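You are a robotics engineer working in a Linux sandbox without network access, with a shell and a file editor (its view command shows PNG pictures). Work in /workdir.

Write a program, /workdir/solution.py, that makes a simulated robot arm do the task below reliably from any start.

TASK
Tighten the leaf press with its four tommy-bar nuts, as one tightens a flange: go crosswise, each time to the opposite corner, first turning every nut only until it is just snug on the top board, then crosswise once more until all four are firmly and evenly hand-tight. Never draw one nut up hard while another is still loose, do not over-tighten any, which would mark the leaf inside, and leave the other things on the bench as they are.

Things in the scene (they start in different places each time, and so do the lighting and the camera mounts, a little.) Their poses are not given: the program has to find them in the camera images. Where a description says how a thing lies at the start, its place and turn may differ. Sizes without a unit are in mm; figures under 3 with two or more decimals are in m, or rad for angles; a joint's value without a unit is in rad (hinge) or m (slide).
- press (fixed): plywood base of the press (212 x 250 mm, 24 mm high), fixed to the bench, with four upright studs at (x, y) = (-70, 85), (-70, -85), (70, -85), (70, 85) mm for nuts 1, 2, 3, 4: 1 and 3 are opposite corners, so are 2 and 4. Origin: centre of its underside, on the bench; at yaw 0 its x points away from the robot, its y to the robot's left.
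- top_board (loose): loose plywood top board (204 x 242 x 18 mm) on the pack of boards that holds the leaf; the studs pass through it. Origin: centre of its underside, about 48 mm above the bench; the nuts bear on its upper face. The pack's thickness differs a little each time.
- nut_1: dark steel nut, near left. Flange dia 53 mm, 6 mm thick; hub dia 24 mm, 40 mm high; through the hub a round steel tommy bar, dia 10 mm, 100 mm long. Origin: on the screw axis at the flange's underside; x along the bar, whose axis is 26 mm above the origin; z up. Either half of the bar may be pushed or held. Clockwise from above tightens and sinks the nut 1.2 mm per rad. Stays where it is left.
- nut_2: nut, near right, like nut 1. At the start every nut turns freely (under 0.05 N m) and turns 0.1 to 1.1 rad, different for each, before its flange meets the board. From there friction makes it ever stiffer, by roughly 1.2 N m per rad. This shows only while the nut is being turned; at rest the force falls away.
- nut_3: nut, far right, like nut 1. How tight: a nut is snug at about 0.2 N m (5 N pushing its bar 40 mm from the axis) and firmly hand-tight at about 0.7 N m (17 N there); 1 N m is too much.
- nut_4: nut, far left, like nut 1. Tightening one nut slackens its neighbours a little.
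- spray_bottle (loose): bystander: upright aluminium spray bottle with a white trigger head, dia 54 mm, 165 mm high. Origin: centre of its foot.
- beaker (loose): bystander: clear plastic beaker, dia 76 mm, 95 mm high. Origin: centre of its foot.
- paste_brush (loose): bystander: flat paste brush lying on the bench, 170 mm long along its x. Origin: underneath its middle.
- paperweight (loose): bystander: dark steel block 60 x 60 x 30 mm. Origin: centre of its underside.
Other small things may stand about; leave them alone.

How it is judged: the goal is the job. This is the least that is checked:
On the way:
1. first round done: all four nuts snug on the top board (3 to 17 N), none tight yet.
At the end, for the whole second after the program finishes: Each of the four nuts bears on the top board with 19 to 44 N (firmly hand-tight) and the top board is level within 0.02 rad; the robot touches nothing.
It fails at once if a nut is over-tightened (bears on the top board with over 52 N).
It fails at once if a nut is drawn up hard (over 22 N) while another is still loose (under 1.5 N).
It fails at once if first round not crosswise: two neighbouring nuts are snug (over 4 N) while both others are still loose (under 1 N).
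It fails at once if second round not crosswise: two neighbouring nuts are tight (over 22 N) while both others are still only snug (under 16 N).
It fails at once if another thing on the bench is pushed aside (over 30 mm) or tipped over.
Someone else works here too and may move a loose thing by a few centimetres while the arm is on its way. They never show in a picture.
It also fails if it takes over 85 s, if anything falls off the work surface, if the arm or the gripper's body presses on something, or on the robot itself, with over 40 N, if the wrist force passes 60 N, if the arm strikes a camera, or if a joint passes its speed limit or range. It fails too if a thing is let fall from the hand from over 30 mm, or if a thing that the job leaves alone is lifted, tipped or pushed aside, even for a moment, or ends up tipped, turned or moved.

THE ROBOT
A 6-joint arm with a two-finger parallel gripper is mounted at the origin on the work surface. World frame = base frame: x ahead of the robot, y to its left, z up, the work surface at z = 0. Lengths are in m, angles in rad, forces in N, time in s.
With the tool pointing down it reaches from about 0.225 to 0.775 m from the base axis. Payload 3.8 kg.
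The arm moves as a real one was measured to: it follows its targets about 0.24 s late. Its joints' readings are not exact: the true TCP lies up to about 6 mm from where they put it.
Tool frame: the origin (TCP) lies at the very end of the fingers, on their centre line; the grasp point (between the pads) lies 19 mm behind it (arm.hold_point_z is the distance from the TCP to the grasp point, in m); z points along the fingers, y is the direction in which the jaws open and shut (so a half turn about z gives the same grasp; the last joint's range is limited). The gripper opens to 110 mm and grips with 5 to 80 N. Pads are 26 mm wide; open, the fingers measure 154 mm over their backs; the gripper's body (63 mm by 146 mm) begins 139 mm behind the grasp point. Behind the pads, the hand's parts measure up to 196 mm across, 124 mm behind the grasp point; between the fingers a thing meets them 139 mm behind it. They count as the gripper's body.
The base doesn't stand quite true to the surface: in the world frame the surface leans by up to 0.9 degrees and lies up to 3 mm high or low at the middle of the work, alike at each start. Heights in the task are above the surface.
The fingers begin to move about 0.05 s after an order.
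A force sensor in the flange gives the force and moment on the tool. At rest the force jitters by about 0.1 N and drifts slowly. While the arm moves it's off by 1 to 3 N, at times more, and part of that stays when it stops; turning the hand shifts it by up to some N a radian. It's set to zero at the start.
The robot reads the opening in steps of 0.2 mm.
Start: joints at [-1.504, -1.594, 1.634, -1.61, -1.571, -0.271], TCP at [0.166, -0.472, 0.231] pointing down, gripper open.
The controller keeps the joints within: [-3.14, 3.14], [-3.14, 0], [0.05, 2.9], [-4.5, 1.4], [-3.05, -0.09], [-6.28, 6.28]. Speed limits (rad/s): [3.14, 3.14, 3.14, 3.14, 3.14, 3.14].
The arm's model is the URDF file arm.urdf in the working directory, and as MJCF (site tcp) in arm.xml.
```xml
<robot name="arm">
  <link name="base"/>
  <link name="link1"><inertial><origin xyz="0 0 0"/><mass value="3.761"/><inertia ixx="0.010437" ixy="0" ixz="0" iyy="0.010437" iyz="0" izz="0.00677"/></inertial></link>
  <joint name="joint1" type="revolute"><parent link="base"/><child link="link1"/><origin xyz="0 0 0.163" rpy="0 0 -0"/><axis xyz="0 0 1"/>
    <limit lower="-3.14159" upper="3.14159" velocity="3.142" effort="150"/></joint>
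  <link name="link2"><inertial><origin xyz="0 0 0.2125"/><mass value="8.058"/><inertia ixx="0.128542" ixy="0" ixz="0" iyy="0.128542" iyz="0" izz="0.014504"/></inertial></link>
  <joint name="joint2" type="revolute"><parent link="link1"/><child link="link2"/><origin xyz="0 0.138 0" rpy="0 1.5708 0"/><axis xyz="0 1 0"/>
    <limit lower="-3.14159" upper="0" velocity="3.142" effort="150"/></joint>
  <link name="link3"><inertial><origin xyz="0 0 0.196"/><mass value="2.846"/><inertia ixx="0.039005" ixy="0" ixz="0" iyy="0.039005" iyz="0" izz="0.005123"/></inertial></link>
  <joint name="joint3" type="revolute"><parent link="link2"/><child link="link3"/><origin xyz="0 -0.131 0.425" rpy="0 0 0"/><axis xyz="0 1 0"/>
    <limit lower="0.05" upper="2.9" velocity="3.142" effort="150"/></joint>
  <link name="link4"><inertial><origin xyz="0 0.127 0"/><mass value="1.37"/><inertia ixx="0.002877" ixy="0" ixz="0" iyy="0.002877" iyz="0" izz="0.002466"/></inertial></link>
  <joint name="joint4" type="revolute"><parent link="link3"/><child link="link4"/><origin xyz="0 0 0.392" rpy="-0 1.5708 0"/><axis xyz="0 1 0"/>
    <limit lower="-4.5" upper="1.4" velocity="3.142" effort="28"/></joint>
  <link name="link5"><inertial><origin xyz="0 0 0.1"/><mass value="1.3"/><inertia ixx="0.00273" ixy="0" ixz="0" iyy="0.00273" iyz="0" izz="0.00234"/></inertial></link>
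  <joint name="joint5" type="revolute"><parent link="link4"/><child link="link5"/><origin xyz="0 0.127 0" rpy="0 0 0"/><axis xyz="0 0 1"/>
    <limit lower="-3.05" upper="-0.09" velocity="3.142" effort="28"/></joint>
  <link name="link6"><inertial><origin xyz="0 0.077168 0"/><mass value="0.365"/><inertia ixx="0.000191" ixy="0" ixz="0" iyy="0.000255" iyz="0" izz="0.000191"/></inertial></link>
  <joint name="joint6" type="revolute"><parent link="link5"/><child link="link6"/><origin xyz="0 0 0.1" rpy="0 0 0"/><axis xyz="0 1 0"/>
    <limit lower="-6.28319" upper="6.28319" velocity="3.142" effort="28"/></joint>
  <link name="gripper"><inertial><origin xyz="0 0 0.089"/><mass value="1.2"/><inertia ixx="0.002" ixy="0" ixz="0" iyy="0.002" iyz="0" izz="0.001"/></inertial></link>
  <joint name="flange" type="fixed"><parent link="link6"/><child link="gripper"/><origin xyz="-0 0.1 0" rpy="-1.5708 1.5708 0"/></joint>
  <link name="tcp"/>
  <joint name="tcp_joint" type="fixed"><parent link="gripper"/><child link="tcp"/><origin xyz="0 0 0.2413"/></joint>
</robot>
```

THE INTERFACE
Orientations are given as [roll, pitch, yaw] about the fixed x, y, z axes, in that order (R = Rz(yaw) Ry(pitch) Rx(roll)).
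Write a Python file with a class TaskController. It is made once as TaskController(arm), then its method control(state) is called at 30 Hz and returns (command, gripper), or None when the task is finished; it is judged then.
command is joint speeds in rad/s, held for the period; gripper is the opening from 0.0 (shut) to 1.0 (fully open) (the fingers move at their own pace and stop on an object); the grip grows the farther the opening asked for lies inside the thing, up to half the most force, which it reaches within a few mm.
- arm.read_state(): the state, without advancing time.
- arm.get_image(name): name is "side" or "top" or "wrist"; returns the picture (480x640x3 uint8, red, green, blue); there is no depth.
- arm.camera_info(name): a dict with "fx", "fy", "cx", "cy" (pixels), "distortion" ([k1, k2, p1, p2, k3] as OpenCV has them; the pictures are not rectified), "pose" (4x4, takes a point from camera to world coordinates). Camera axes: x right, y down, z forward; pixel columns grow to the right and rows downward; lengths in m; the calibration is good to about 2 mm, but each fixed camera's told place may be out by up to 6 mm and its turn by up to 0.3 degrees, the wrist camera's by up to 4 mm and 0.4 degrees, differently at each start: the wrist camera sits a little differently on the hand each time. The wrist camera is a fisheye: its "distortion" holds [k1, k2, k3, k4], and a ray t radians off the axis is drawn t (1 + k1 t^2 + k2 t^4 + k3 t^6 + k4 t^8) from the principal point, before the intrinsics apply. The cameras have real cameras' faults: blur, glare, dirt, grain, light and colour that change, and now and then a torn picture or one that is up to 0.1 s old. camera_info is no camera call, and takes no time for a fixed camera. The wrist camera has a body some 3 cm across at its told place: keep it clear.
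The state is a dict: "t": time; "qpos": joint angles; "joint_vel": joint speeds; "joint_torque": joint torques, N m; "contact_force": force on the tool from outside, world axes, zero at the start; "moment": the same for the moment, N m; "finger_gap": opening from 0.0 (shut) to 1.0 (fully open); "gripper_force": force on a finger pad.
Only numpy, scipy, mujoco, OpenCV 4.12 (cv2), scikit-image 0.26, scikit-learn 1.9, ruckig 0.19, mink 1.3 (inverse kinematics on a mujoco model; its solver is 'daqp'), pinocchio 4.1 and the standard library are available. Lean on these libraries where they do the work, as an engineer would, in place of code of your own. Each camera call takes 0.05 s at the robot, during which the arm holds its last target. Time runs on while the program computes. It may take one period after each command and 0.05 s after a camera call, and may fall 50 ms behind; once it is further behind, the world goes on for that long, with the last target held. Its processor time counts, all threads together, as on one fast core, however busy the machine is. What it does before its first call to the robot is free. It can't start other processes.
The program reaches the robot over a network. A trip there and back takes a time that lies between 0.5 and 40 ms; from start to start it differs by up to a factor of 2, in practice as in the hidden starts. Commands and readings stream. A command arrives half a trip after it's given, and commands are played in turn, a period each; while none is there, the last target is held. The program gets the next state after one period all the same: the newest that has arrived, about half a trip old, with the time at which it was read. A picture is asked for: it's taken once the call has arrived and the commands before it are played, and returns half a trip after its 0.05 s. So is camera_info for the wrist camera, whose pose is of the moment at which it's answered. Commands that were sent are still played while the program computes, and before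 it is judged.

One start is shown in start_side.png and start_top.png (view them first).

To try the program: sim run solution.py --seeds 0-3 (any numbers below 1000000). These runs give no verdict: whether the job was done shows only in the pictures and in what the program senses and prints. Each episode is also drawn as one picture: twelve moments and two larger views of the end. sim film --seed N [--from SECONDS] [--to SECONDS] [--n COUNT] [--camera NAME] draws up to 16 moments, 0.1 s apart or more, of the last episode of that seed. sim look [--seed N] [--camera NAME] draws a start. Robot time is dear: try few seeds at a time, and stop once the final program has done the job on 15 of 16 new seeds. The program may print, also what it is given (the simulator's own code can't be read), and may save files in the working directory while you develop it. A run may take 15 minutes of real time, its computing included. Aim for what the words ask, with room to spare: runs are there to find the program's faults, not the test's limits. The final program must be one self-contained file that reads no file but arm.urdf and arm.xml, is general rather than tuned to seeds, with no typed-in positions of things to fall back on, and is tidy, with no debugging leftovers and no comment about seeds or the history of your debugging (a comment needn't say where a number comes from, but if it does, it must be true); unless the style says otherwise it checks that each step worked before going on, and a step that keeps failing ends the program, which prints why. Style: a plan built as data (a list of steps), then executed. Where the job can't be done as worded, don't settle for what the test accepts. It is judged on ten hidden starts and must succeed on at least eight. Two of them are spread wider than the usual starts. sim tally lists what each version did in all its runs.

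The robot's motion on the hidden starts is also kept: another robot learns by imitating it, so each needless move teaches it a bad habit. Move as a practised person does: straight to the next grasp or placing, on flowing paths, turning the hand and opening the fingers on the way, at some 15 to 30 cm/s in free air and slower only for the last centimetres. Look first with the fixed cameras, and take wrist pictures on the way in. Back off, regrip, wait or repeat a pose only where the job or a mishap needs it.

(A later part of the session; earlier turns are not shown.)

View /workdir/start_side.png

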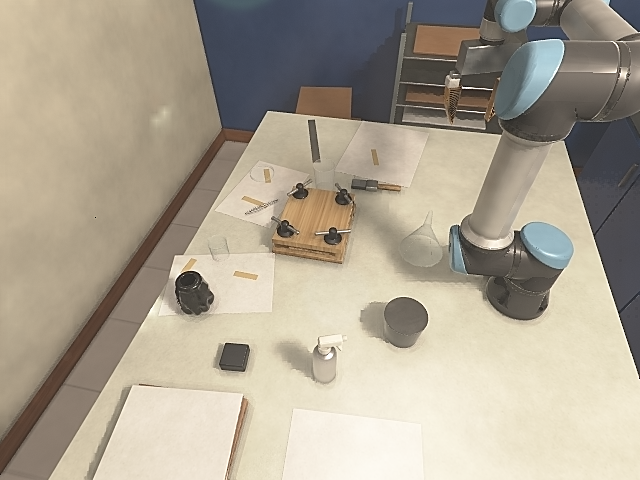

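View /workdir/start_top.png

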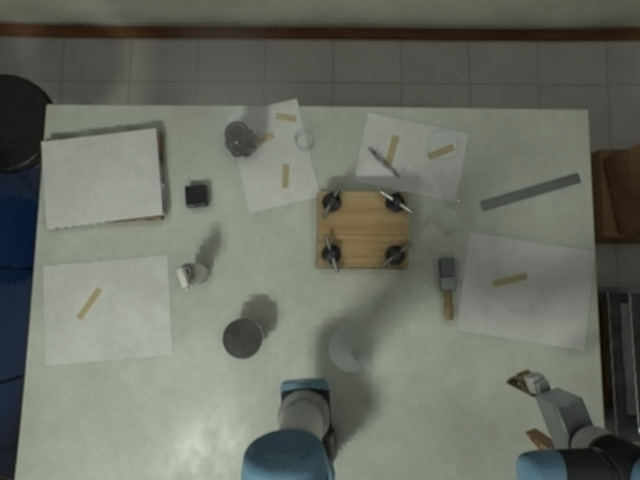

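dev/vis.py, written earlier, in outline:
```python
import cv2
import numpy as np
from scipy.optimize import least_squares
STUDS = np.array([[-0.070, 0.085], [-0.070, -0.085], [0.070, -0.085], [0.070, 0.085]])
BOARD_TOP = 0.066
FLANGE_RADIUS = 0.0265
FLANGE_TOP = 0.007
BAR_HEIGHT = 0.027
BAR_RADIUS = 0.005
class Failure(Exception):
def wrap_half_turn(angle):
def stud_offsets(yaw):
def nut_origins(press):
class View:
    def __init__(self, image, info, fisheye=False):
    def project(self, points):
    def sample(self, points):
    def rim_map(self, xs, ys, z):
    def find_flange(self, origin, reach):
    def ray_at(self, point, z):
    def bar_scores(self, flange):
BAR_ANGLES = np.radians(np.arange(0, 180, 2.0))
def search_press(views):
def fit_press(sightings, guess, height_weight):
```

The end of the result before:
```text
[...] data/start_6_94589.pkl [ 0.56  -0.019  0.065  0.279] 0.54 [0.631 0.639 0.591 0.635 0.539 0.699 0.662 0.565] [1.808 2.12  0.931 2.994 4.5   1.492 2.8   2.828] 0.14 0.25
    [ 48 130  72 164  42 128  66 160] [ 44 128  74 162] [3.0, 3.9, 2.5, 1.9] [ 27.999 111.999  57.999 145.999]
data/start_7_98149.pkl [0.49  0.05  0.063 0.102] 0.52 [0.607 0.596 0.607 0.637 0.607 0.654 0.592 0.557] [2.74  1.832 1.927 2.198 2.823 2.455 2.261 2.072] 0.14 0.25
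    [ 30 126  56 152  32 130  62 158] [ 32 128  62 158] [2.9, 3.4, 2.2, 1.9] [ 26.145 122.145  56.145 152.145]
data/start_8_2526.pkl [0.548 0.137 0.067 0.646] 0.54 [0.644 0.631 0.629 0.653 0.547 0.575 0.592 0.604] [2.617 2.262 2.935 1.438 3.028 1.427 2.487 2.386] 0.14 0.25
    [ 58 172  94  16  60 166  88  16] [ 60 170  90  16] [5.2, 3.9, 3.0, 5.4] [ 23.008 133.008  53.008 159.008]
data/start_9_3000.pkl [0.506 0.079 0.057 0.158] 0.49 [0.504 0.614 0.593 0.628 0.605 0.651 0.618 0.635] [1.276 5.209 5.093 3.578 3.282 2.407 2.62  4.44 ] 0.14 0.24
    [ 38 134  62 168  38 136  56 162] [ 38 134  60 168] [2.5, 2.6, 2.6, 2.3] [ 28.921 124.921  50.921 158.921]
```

```bash
cd /workdir; cat dev/vis.py > dev/exp.py; cat >> dev/exp.py <<'E'

import mujoco, pickle, time
DT=1/30
def smooth(u):
    u=np.clip(u,0,1); return u**3*(10-15*u+6*u*u)
class TaskController:
    def __init__(s,arm):
        s.arm=arm; s.m=mujoco.MjModel.from_xml_path('arm.xml'); s.d=mujoco.MjData(s.m)
        s.g=s.run(); s.log=[]; s.pics=[]; s.tag=''; s.gap=1.
    def fk(s,q):
        s.d.qpos[:]=q; mujoco.mj_kinematics(s.m,s.d); mujoco.mj_comPos(s.m,s.d)
        return s.d.site_xpos[0].copy(), s.d.site_xmat[0].reshape(3,3).copy()
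    def go(s,pose):
        c,n=np.cos(pose[3]),np.sin(pose[3]); R=np.array([[n,-c,0],[-c,-n,0],[0,0,-1.]])*[-1,-1,1]
        q=s.q.copy(); J=np.zeros((6,6))
        for _ in range(3):
            p,Rc=s.fk(q); mujoco.mj_jacSite(s.m,s.d,J[:3],J[3:],0)
            q+=np.linalg.solve(J,np.r_[pose[:3]-p,.5*np.cross(Rc.T,R.T).sum(0)])
        v=(q-s.q)/DT; s.q=q; s.ref=np.array(pose); return v,s.gap
    def control(s,st):
        s.st=st
        r=next(s.g,None)
        p,R=s.fk(st['qpos'])
        s.log.append(dict(st,ref=s.ref.copy(),qref=s.q.copy(),p=p,tag=s.tag))
        if r is None: pickle.dump((s.log,s.pics,s.press,s.bars),open('data/exp.pkl','wb'))
        return r
    def move(s,goal,T):
        a=s.ref.copy()
        for k in range(1,int(T*30)+1): yield s.go(a+(goal-a)*smooth(k/int(T*30)))
    def wait(s,T):
        for k in range(int(T*30)): yield s.go(s.ref)
    def pic(s): s.pics.append((s.arm.get_image('wrist'),s.arm.camera_info('wrist'),s.st,s.arm.get_image('side')))
    def run(s):
        s.q=s.st['qpos'].copy(); p,R=s.fk(s.q); s.ref=np.r_[p,np.arctan2(R[1,1],R[0,1])]
        V=[View(s.arm.get_image(c),s.arm.camera_info(c)) for c in('top','side')]
        p,b=search_press(V);S=[];B=np.zeros((4,90))
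        for v in V:
            for i,o in enumerate(nut_origins(p)):
                c,_=v.find_flange(o,.015);S.append((v,i,c));B[i]+=v.bar_scores(c)
        s.press,m=fit_press(S,p,4.); s.bars=BAR_ANGLES[B.argmax(1)]; N=nut_origins(s.press)
        yaws={}
        s.gap=.064/.11
        for rnd,lim,w in((0,.17,.3),(1,.65,.2)):
          for i in (1,3,0,2):
            y=s.ref[3]+wrap_half_turn(yaws.get(i,s.bars[i]+1.0)-s.ref[3])
            s.tag='move'
            if not yaws:
                yield from s.move(np.r_[N[i,:2],.21,y],2.5); yield from s.wait(.5); s.pic()
                yield from s.move(np.r_[N[i]+[0,0,.07],y],.8)
            else: yield from s.move(np.r_[N[i]+[0,0,.07],y],1.3)
            if rnd==0: yield from s.wait(.5); s.pic()
            s.tag='down'
            yield from s.move(np.r_[N[i]+[0,0,.014],y],.8)
            yield from s.wait(.4)
            M0=s.st['moment'][2]; s.tag='turn%d%d'%(rnd,i)
            for k in range(220):
                yield s.go(s.ref-[0,0,0,w*DT*min(1,k/5)])
                if s.st['moment'][2]-M0>lim-w*.25*.8: break
            yield from s.wait(1.); s.pic()
            yaws[i]=s.ref[3]+.25
            s.tag='up'
            yield from s.move(s.ref+[0,0,0,.15],.4)
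            yield from s.move(s.ref+[0,0,.056,0],.6)
E
time sim run dev/exp.py --seeds 2
```

```text
seed 2: stopped at 50.80 s: the force at the wrist passed 60 N (50.8 s, 0.09 s of it while the program computed)
  peaks (forces smoothed over 0.04 s; joint_speed as a share of its limit): {'wrist_N': 60.52, 'joint_speed': 0.65}
seed 2 drawn, picture: /workdir/pics/film_11_2.png
1 run

real	1m27.472s
user	0m0.043s
sys	0m0.014s
```

View /workdir/pics/film_11_2.png

```bash
cd /workdir; ls data
```

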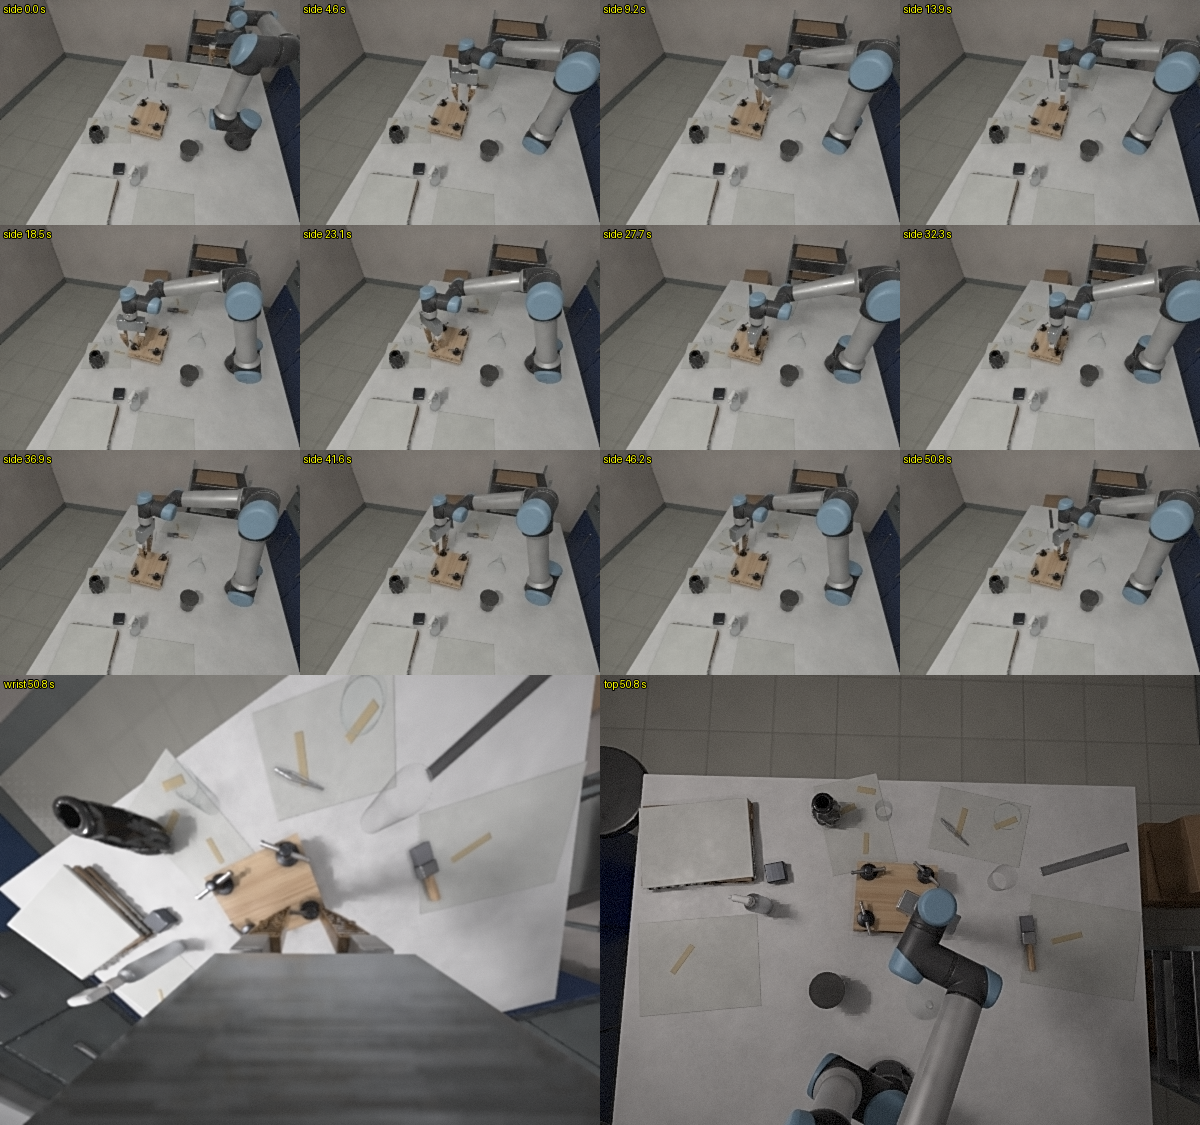

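```text
start_0_83617.pkl
start_1_83663.pkl
start_2_83953.pkl
start_3_86938.pkl
start_4_93888.pkl
start_5_94407.pkl
start_6_94589.pkl
start_7_98149.pkl
start_8_2526.pkl
start_9_3000.pkl
```

```bash
cd /workdir; sim film --seed 2 --from 4.5 --to 15.5 --n 12 --camera wrist
```

```text
picture: /workdir/pics/part_0_2.png
```

View /workdir/pics/part_0_2.png

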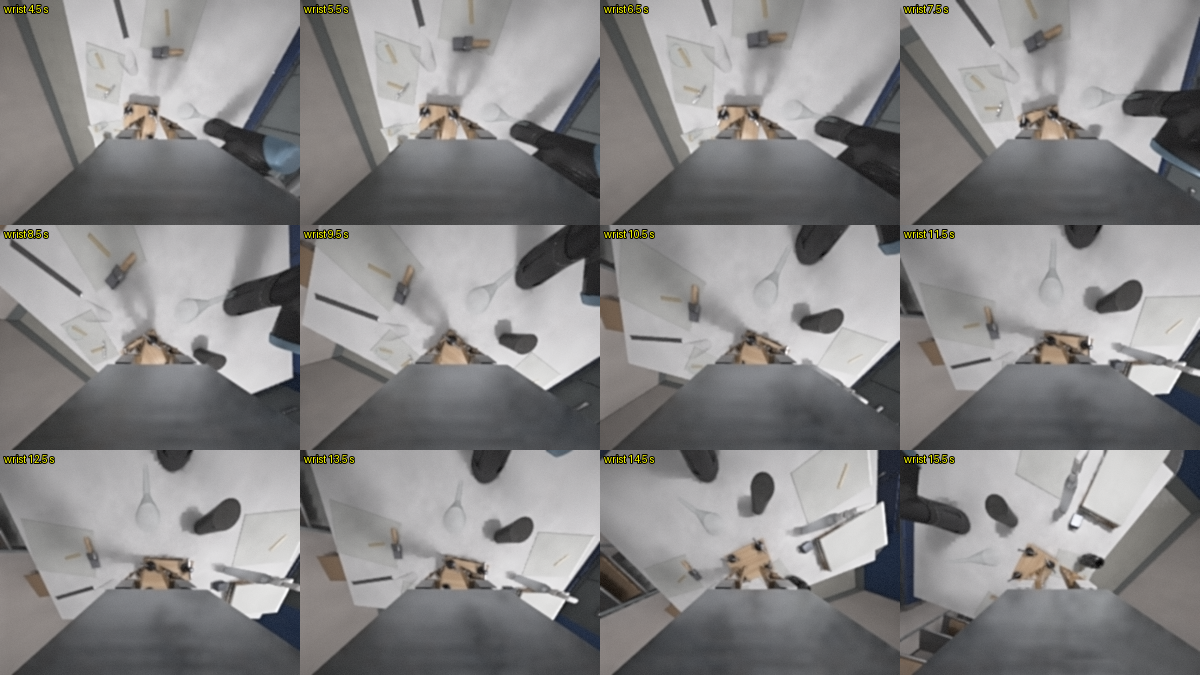

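```bash
cd /workdir; sim film --seed 2 --from 47.5 --to 50.8 --n 4 --camera wrist; sim film --seed 2 --from 47.5 --to 50.8 --n 6 --camera side
```

```text
picture: /workdir/pics/part_1_2.png
picture: /workdir/pics/part_2_2.png
```

View /workdir/pics/part_1_2.png

View /workdir/pics/part_2_2.png

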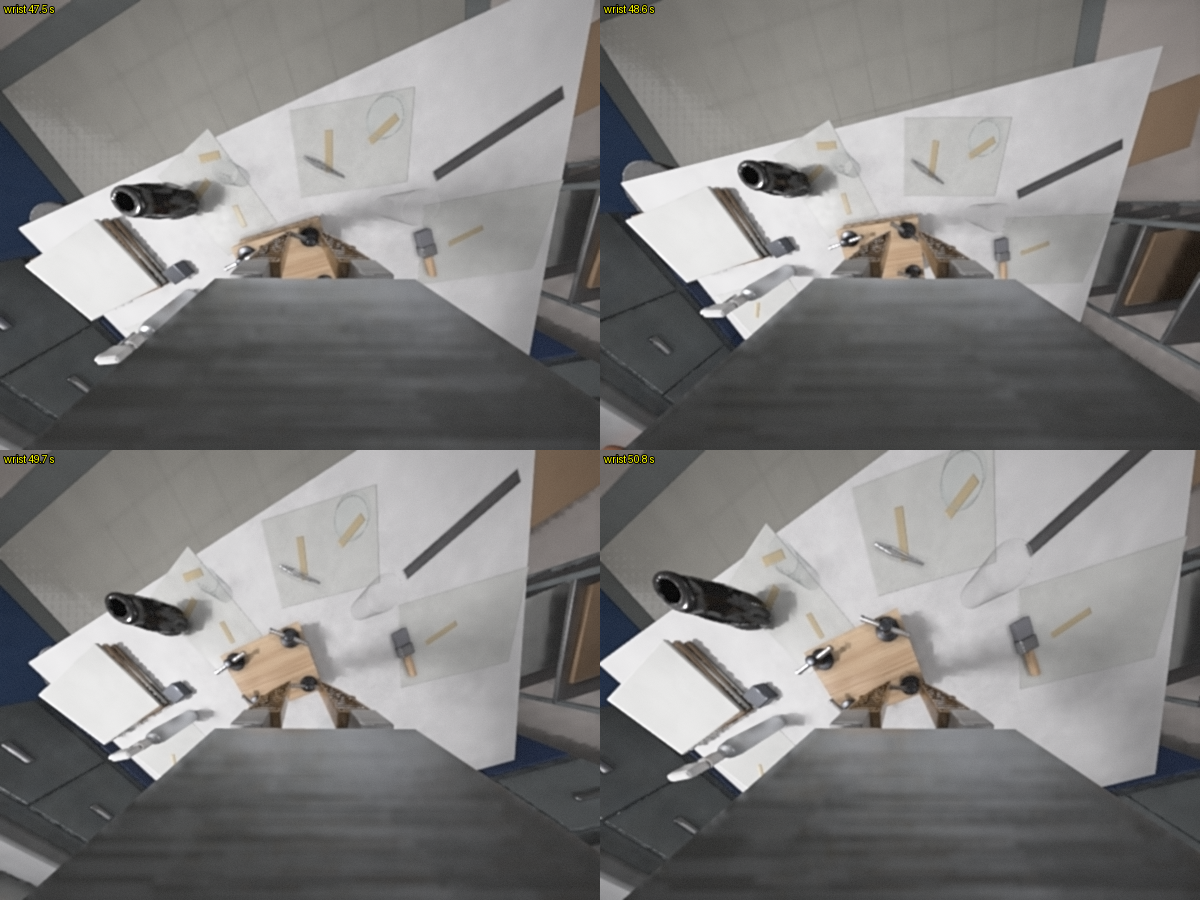

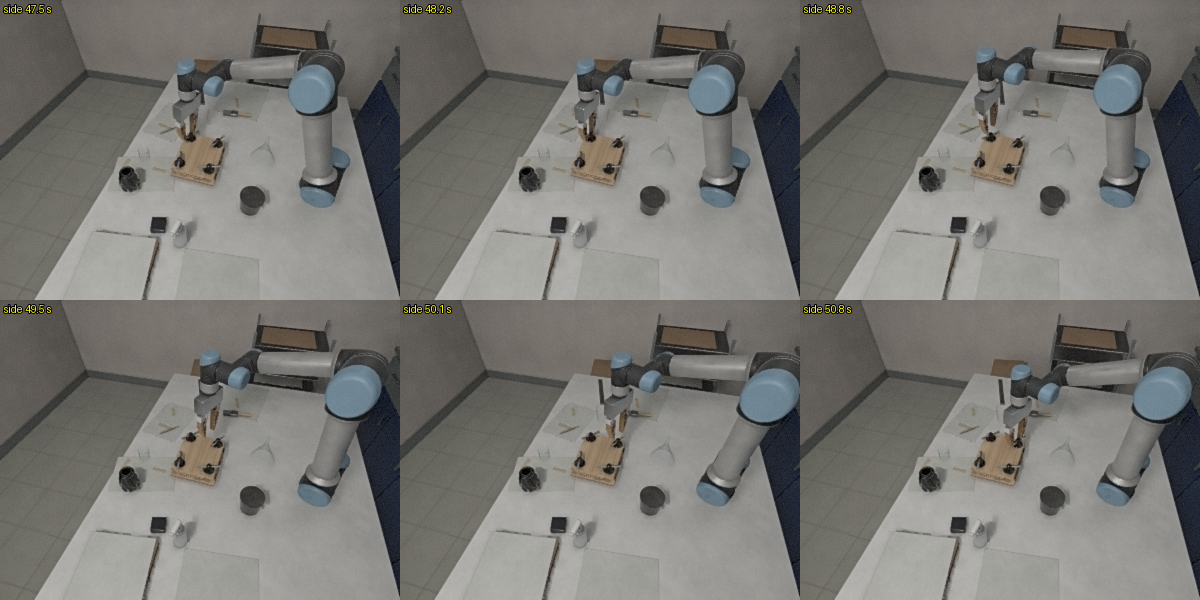

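```bash
cd /workdir; python - <<'E'
s=open('dev/exp.py').read()
s=s.replace("        if r is None: pickle","        if np.linalg.norm(st['contact_force'])>30: r=None\n        if r is None: pickle")
s=s.replace("for i in (1,3,0,2):","for i in (1,3,0,2)[:4-3*rnd]:").replace("s.ref[3]+.25","s.ref[3]+.5")
open('dev/exp.py','w').write(s)
E
cat > dev/plot.py <<'E'
import numpy as np, cv2
def plot(panels,name,W=1500,H=220):
    ims=[]
    for title,series in panels:
        im=np.full((H,W,3),255,'u1')
        x0=min(np.min(x) for x,y in series);x1=max(np.max(x) for x,y in series)
        y0=min(np.min(y) for x,y in series);y1=max(np.max(y) for x,y in series)+1e-9
        X=lambda x:55+(np.asarray(x)-x0)/(x1-x0)*(W-65);Y=lambda y:H-18-(np.asarray(y)-y0)/(y1-y0)*(H-30)
        def tk(a,b,n):
            s=10**np.floor(np.log10((b-a)/n));s*=min(k for k in(1,2,5,10) if (b-a)/(s*k)<=n);return np.arange(np.ceil(a/s),b/s)*s
        for t in tk(x0,x1,W//55): cv2.line(im,(int(X(t)),0),(int(X(t)),H-15),(225,)*3);cv2.putText(im,'%.4g'%t,(int(X(t))-10,H-3),0,.36,(0,0,0))
        for t in tk(y0,y1,10): cv2.line(im,(50,int(Y(t))),(W,int(Y(t))),(225,)*3);cv2.putText(im,'%.3g'%t,(2,int(Y(t))+4),0,.36,(0,0,0))
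        for (x,y),c in zip(series,[(0,0,220),(0,150,0),(220,0,0),(0,0,0),(200,0,200),(0,160,220),(160,160,0),(120,120,120)]*9):
            cv2.polylines(im,[np.stack([X(x),Y(y)],1).astype('i4')],False,c,1,cv2.LINE_AA)
        cv2.putText(im,title,(60,14),0,.5,(0,0,0));ims.append(im)
    cv2.imwrite(name,np.vstack(ims))
E
sim run dev/exp.py --seeds 2; cat > dev/a1.py <<'E'
import sys; sys.path.insert(0,'dev')
from plot import *; import pickle
log,pics,press,bars=pickle.load(open('data/exp.pkl','rb'))
g=lambda k:np.array([l[k] for l in log]);t=g('t')
print(press,bars)
S=lambda A:[(t,a) for a in A.T]
plot([('F',S(g('contact_force'))),('Mxy',S(g('moment')[:,:2])),('Mz',S(g('moment')[:,2:])),('yaw',S(g('ref')[:,3:])),('z',[(t,g('ref')[:,2]),(t,g('p')[:,2])]),('gap, gf',[(t,g('finger_gap')*110-64),(t,g('gripper_force'))])],'pics/p.png',1800,200)
E
python dev/a1.py
```

View /workdir/pics/p.png

```text
seed 2: ran (40.22 s, 0.17 s of it while the program computed)
  peaks (forces smoothed over 0.04 s; joint_speed as a share of its limit): {'wrist_N': 50.28, 'joint_speed': 0.64}
seed 2 drawn, picture: /workdir/pics/film_12_2.png
1 run
[ 0.5665513  -0.00834598  0.06556604 -0.03851233] [0.34906585 2.19911486 1.08210414 2.65290046]
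```

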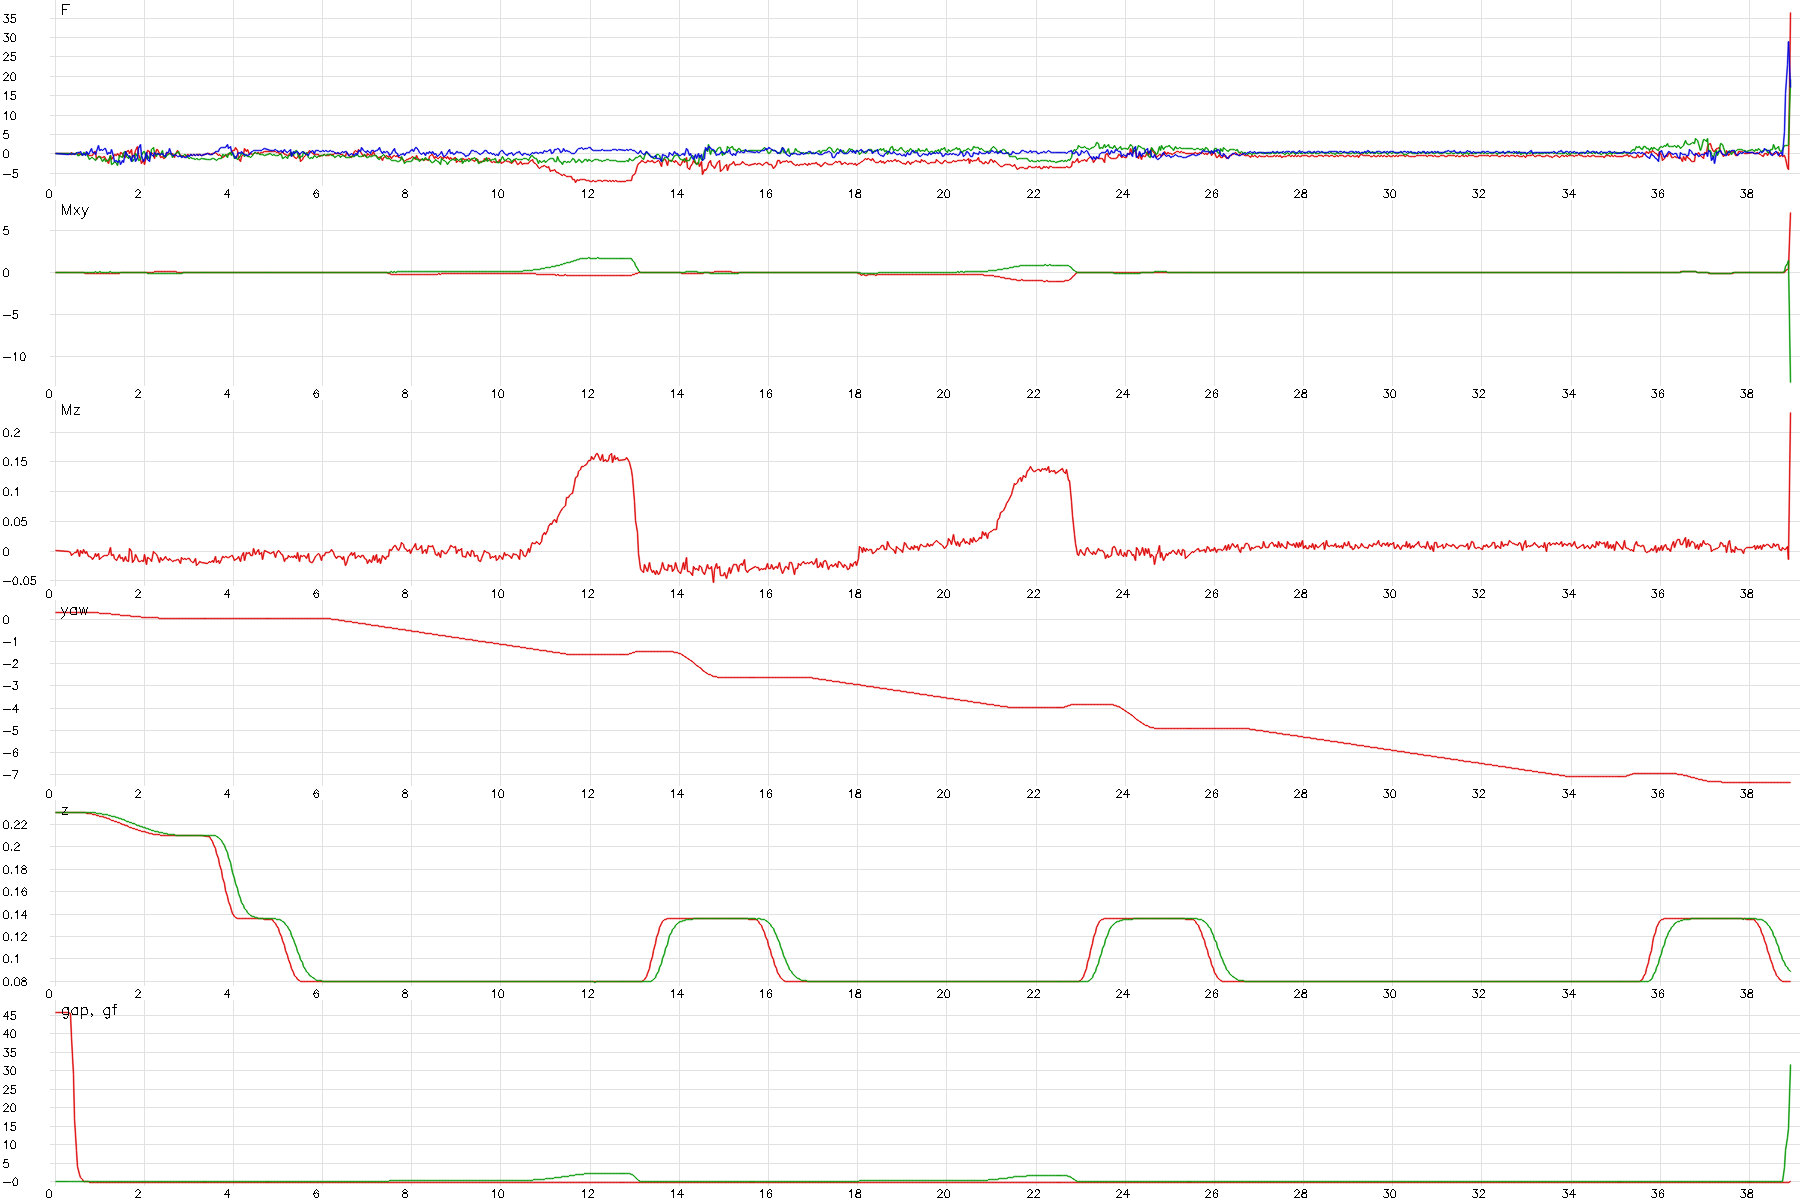

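```bash
cd /workdir; cat > dev/a2.py <<'E'
import sys; sys.path.insert(0,'dev')
from plot import *; import pickle
from vis import *
np.set_printoptions(precision=4,suppress=True,linewidth=170)
log,pics,press,bars=pickle.load(open('data/exp.pkl','rb'))
g=lambda k:np.array([l[k] for l in log]);t=g('t');tag=g('tag');q=g('qpos');qr=g('qref');M=g('moment')
P=[]
for n in('turn01','turn03'):
    k=tag==n;a=q[k,5]-q[k,5][0]
    P+=[(n,[(a,M[k,2]),(a,np.hypot(M[k,0],M[k,1])/7.5),(a,g('gripper_force')[k]*.06)])]
k=(t>11)&(t<14)
P+=[('q6',[(t[k],qr[k,5]),(t[k],q[k,5])]),('Mz',[(t[k],M[k,2])])]
k=(t>5.8)&(t<7.5)
P+=[('v6',[(t[k],np.gradient(qr[k,5],t[k])),(t[k],g('joint_vel')[k,5])])]
plot(P,'pics/p.png')
print(q[0],q[-1]);print(np.diff(t)[:12])
ims=[cv2.resize(p[0][150:350,190:450],None,fx=2.4,fy=2.4,interpolation=cv2.INTER_CUBIC) for p in pics[:6]]
cv2.imwrite('pics/w.png',np.vstack([np.hstack(ims[:3]),np.hstack(ims[3:6])])[...,::-1])
for im,info,st,_ in pics:
    v=View(im,info,True);N=nut_origins(press)
    S=[(v,i)+v.find_flange(N[i],.018) for i in range(4)]
    print([(np.round((s[2]-N[s[1]])[:2]*1000,1).tolist(),round(s[3],2),int(v.bar_scores(s[2]).argmax()*2)) for s in S])
    S=[s[:3] for s in S if s[3]>.4]
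    if len(S)>1:print('   ',*fit_press(S,press,.2))
E
python dev/a2.py
```

View /workdir/pics/p.png

View /workdir/pics/w.png

```text
[-1.5043 -1.5943  1.6338 -1.6103 -1.5708 -0.2713] [-0.3612 -1.1955  1.5298 -1.9107 -1.5703  6.2711]
[0.3083 0.0334 0.0333 0.0333 0.0334 0.0333 0.0333 0.0334 0.0333 0.0333 0.0334 0.0333]
[([-1.8, -10.7], 0.59, 14), ([-4.5, -6.5], 0.6, 118), ([-6.5, -8.3], 0.59, 60), ([-18.0, 10.9], 0.12, 60)]
    [ 0.5632 -0.0149  0.0589 -0.052 ] [0.0007 0.0005 0.0003]
[([-2.3, -11.0], 0.45, 22), ([-4.7, -5.8], 0.61, 118), ([-6.5, -7.5], 0.58, 62), ([1.5, -9.0], 0.2, 8)]
    [ 0.563  -0.014   0.0593 -0.0486] [0.0009 0.001  0.0006]
[([-2.5, -11.0], 0.52, 12), ([-4.9, -7.5], 0.67, 52), ([-7.5, -10.5], 0.27, 158), ([-8.4, 2.5], 0.12, 44)]
    [ 0.5641 -0.0172  0.0615 -0.0539] [0.0002 0.0002]
[([-1.6, -5.7], 0.73, 16), ([-4.2, -0.9], 0.69, 62), ([-5.5, -3.3], 0.23, 30), ([-4.5, -7.6], 0.68, 152)]
    [ 0.5614 -0.0161  0.0591 -0.0562] [0.0005 0.0005 0.0001]
[([13.3, -15.4], 0.44, 128), ([17.0, 16.3], 0.09, 74), ([-1.1, 15.6], 0.13, 152), ([-5.8, -6.7], 0.68, 98)]
    [ 0.5592 -0.0292  0.0322  0.027 ] [0.0007 0.0008]
[([-4.7, -7.2], 0.7, 16), ([-7.9, -4.1], 0.63, 60), ([-9.3, -8.4], 0.65, 68), ([-7.5, -8.8], 0.68, 98)]
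    [ 0.559  -0.0165  0.0625 -0.0563] [0.0005 0.0008 0.0011 0.001 ]
[([-4.7, -6.6], 0.72, 16), ([-8.2, -3.3], 0.64, 60), ([-9.2, -8.6], 0.59, 60), ([-8.0, -8.6], 0.69, 98)]
    [ 0.5589 -0.0161  0.0631 -0.0576] [0.0004 0.0012 0.0017 0.0014]
[([15.4, 18.8], 0.06, 136), ([-1.2, -6.7], 0.57, 56), ([-6.1, -7.7], 0.7, 60), ([-1.5, -11.7], 0.3, 98)]
    [ 0.5595 -0.0153  0.0577 -0.0471] [0.0005 0.0005]
```

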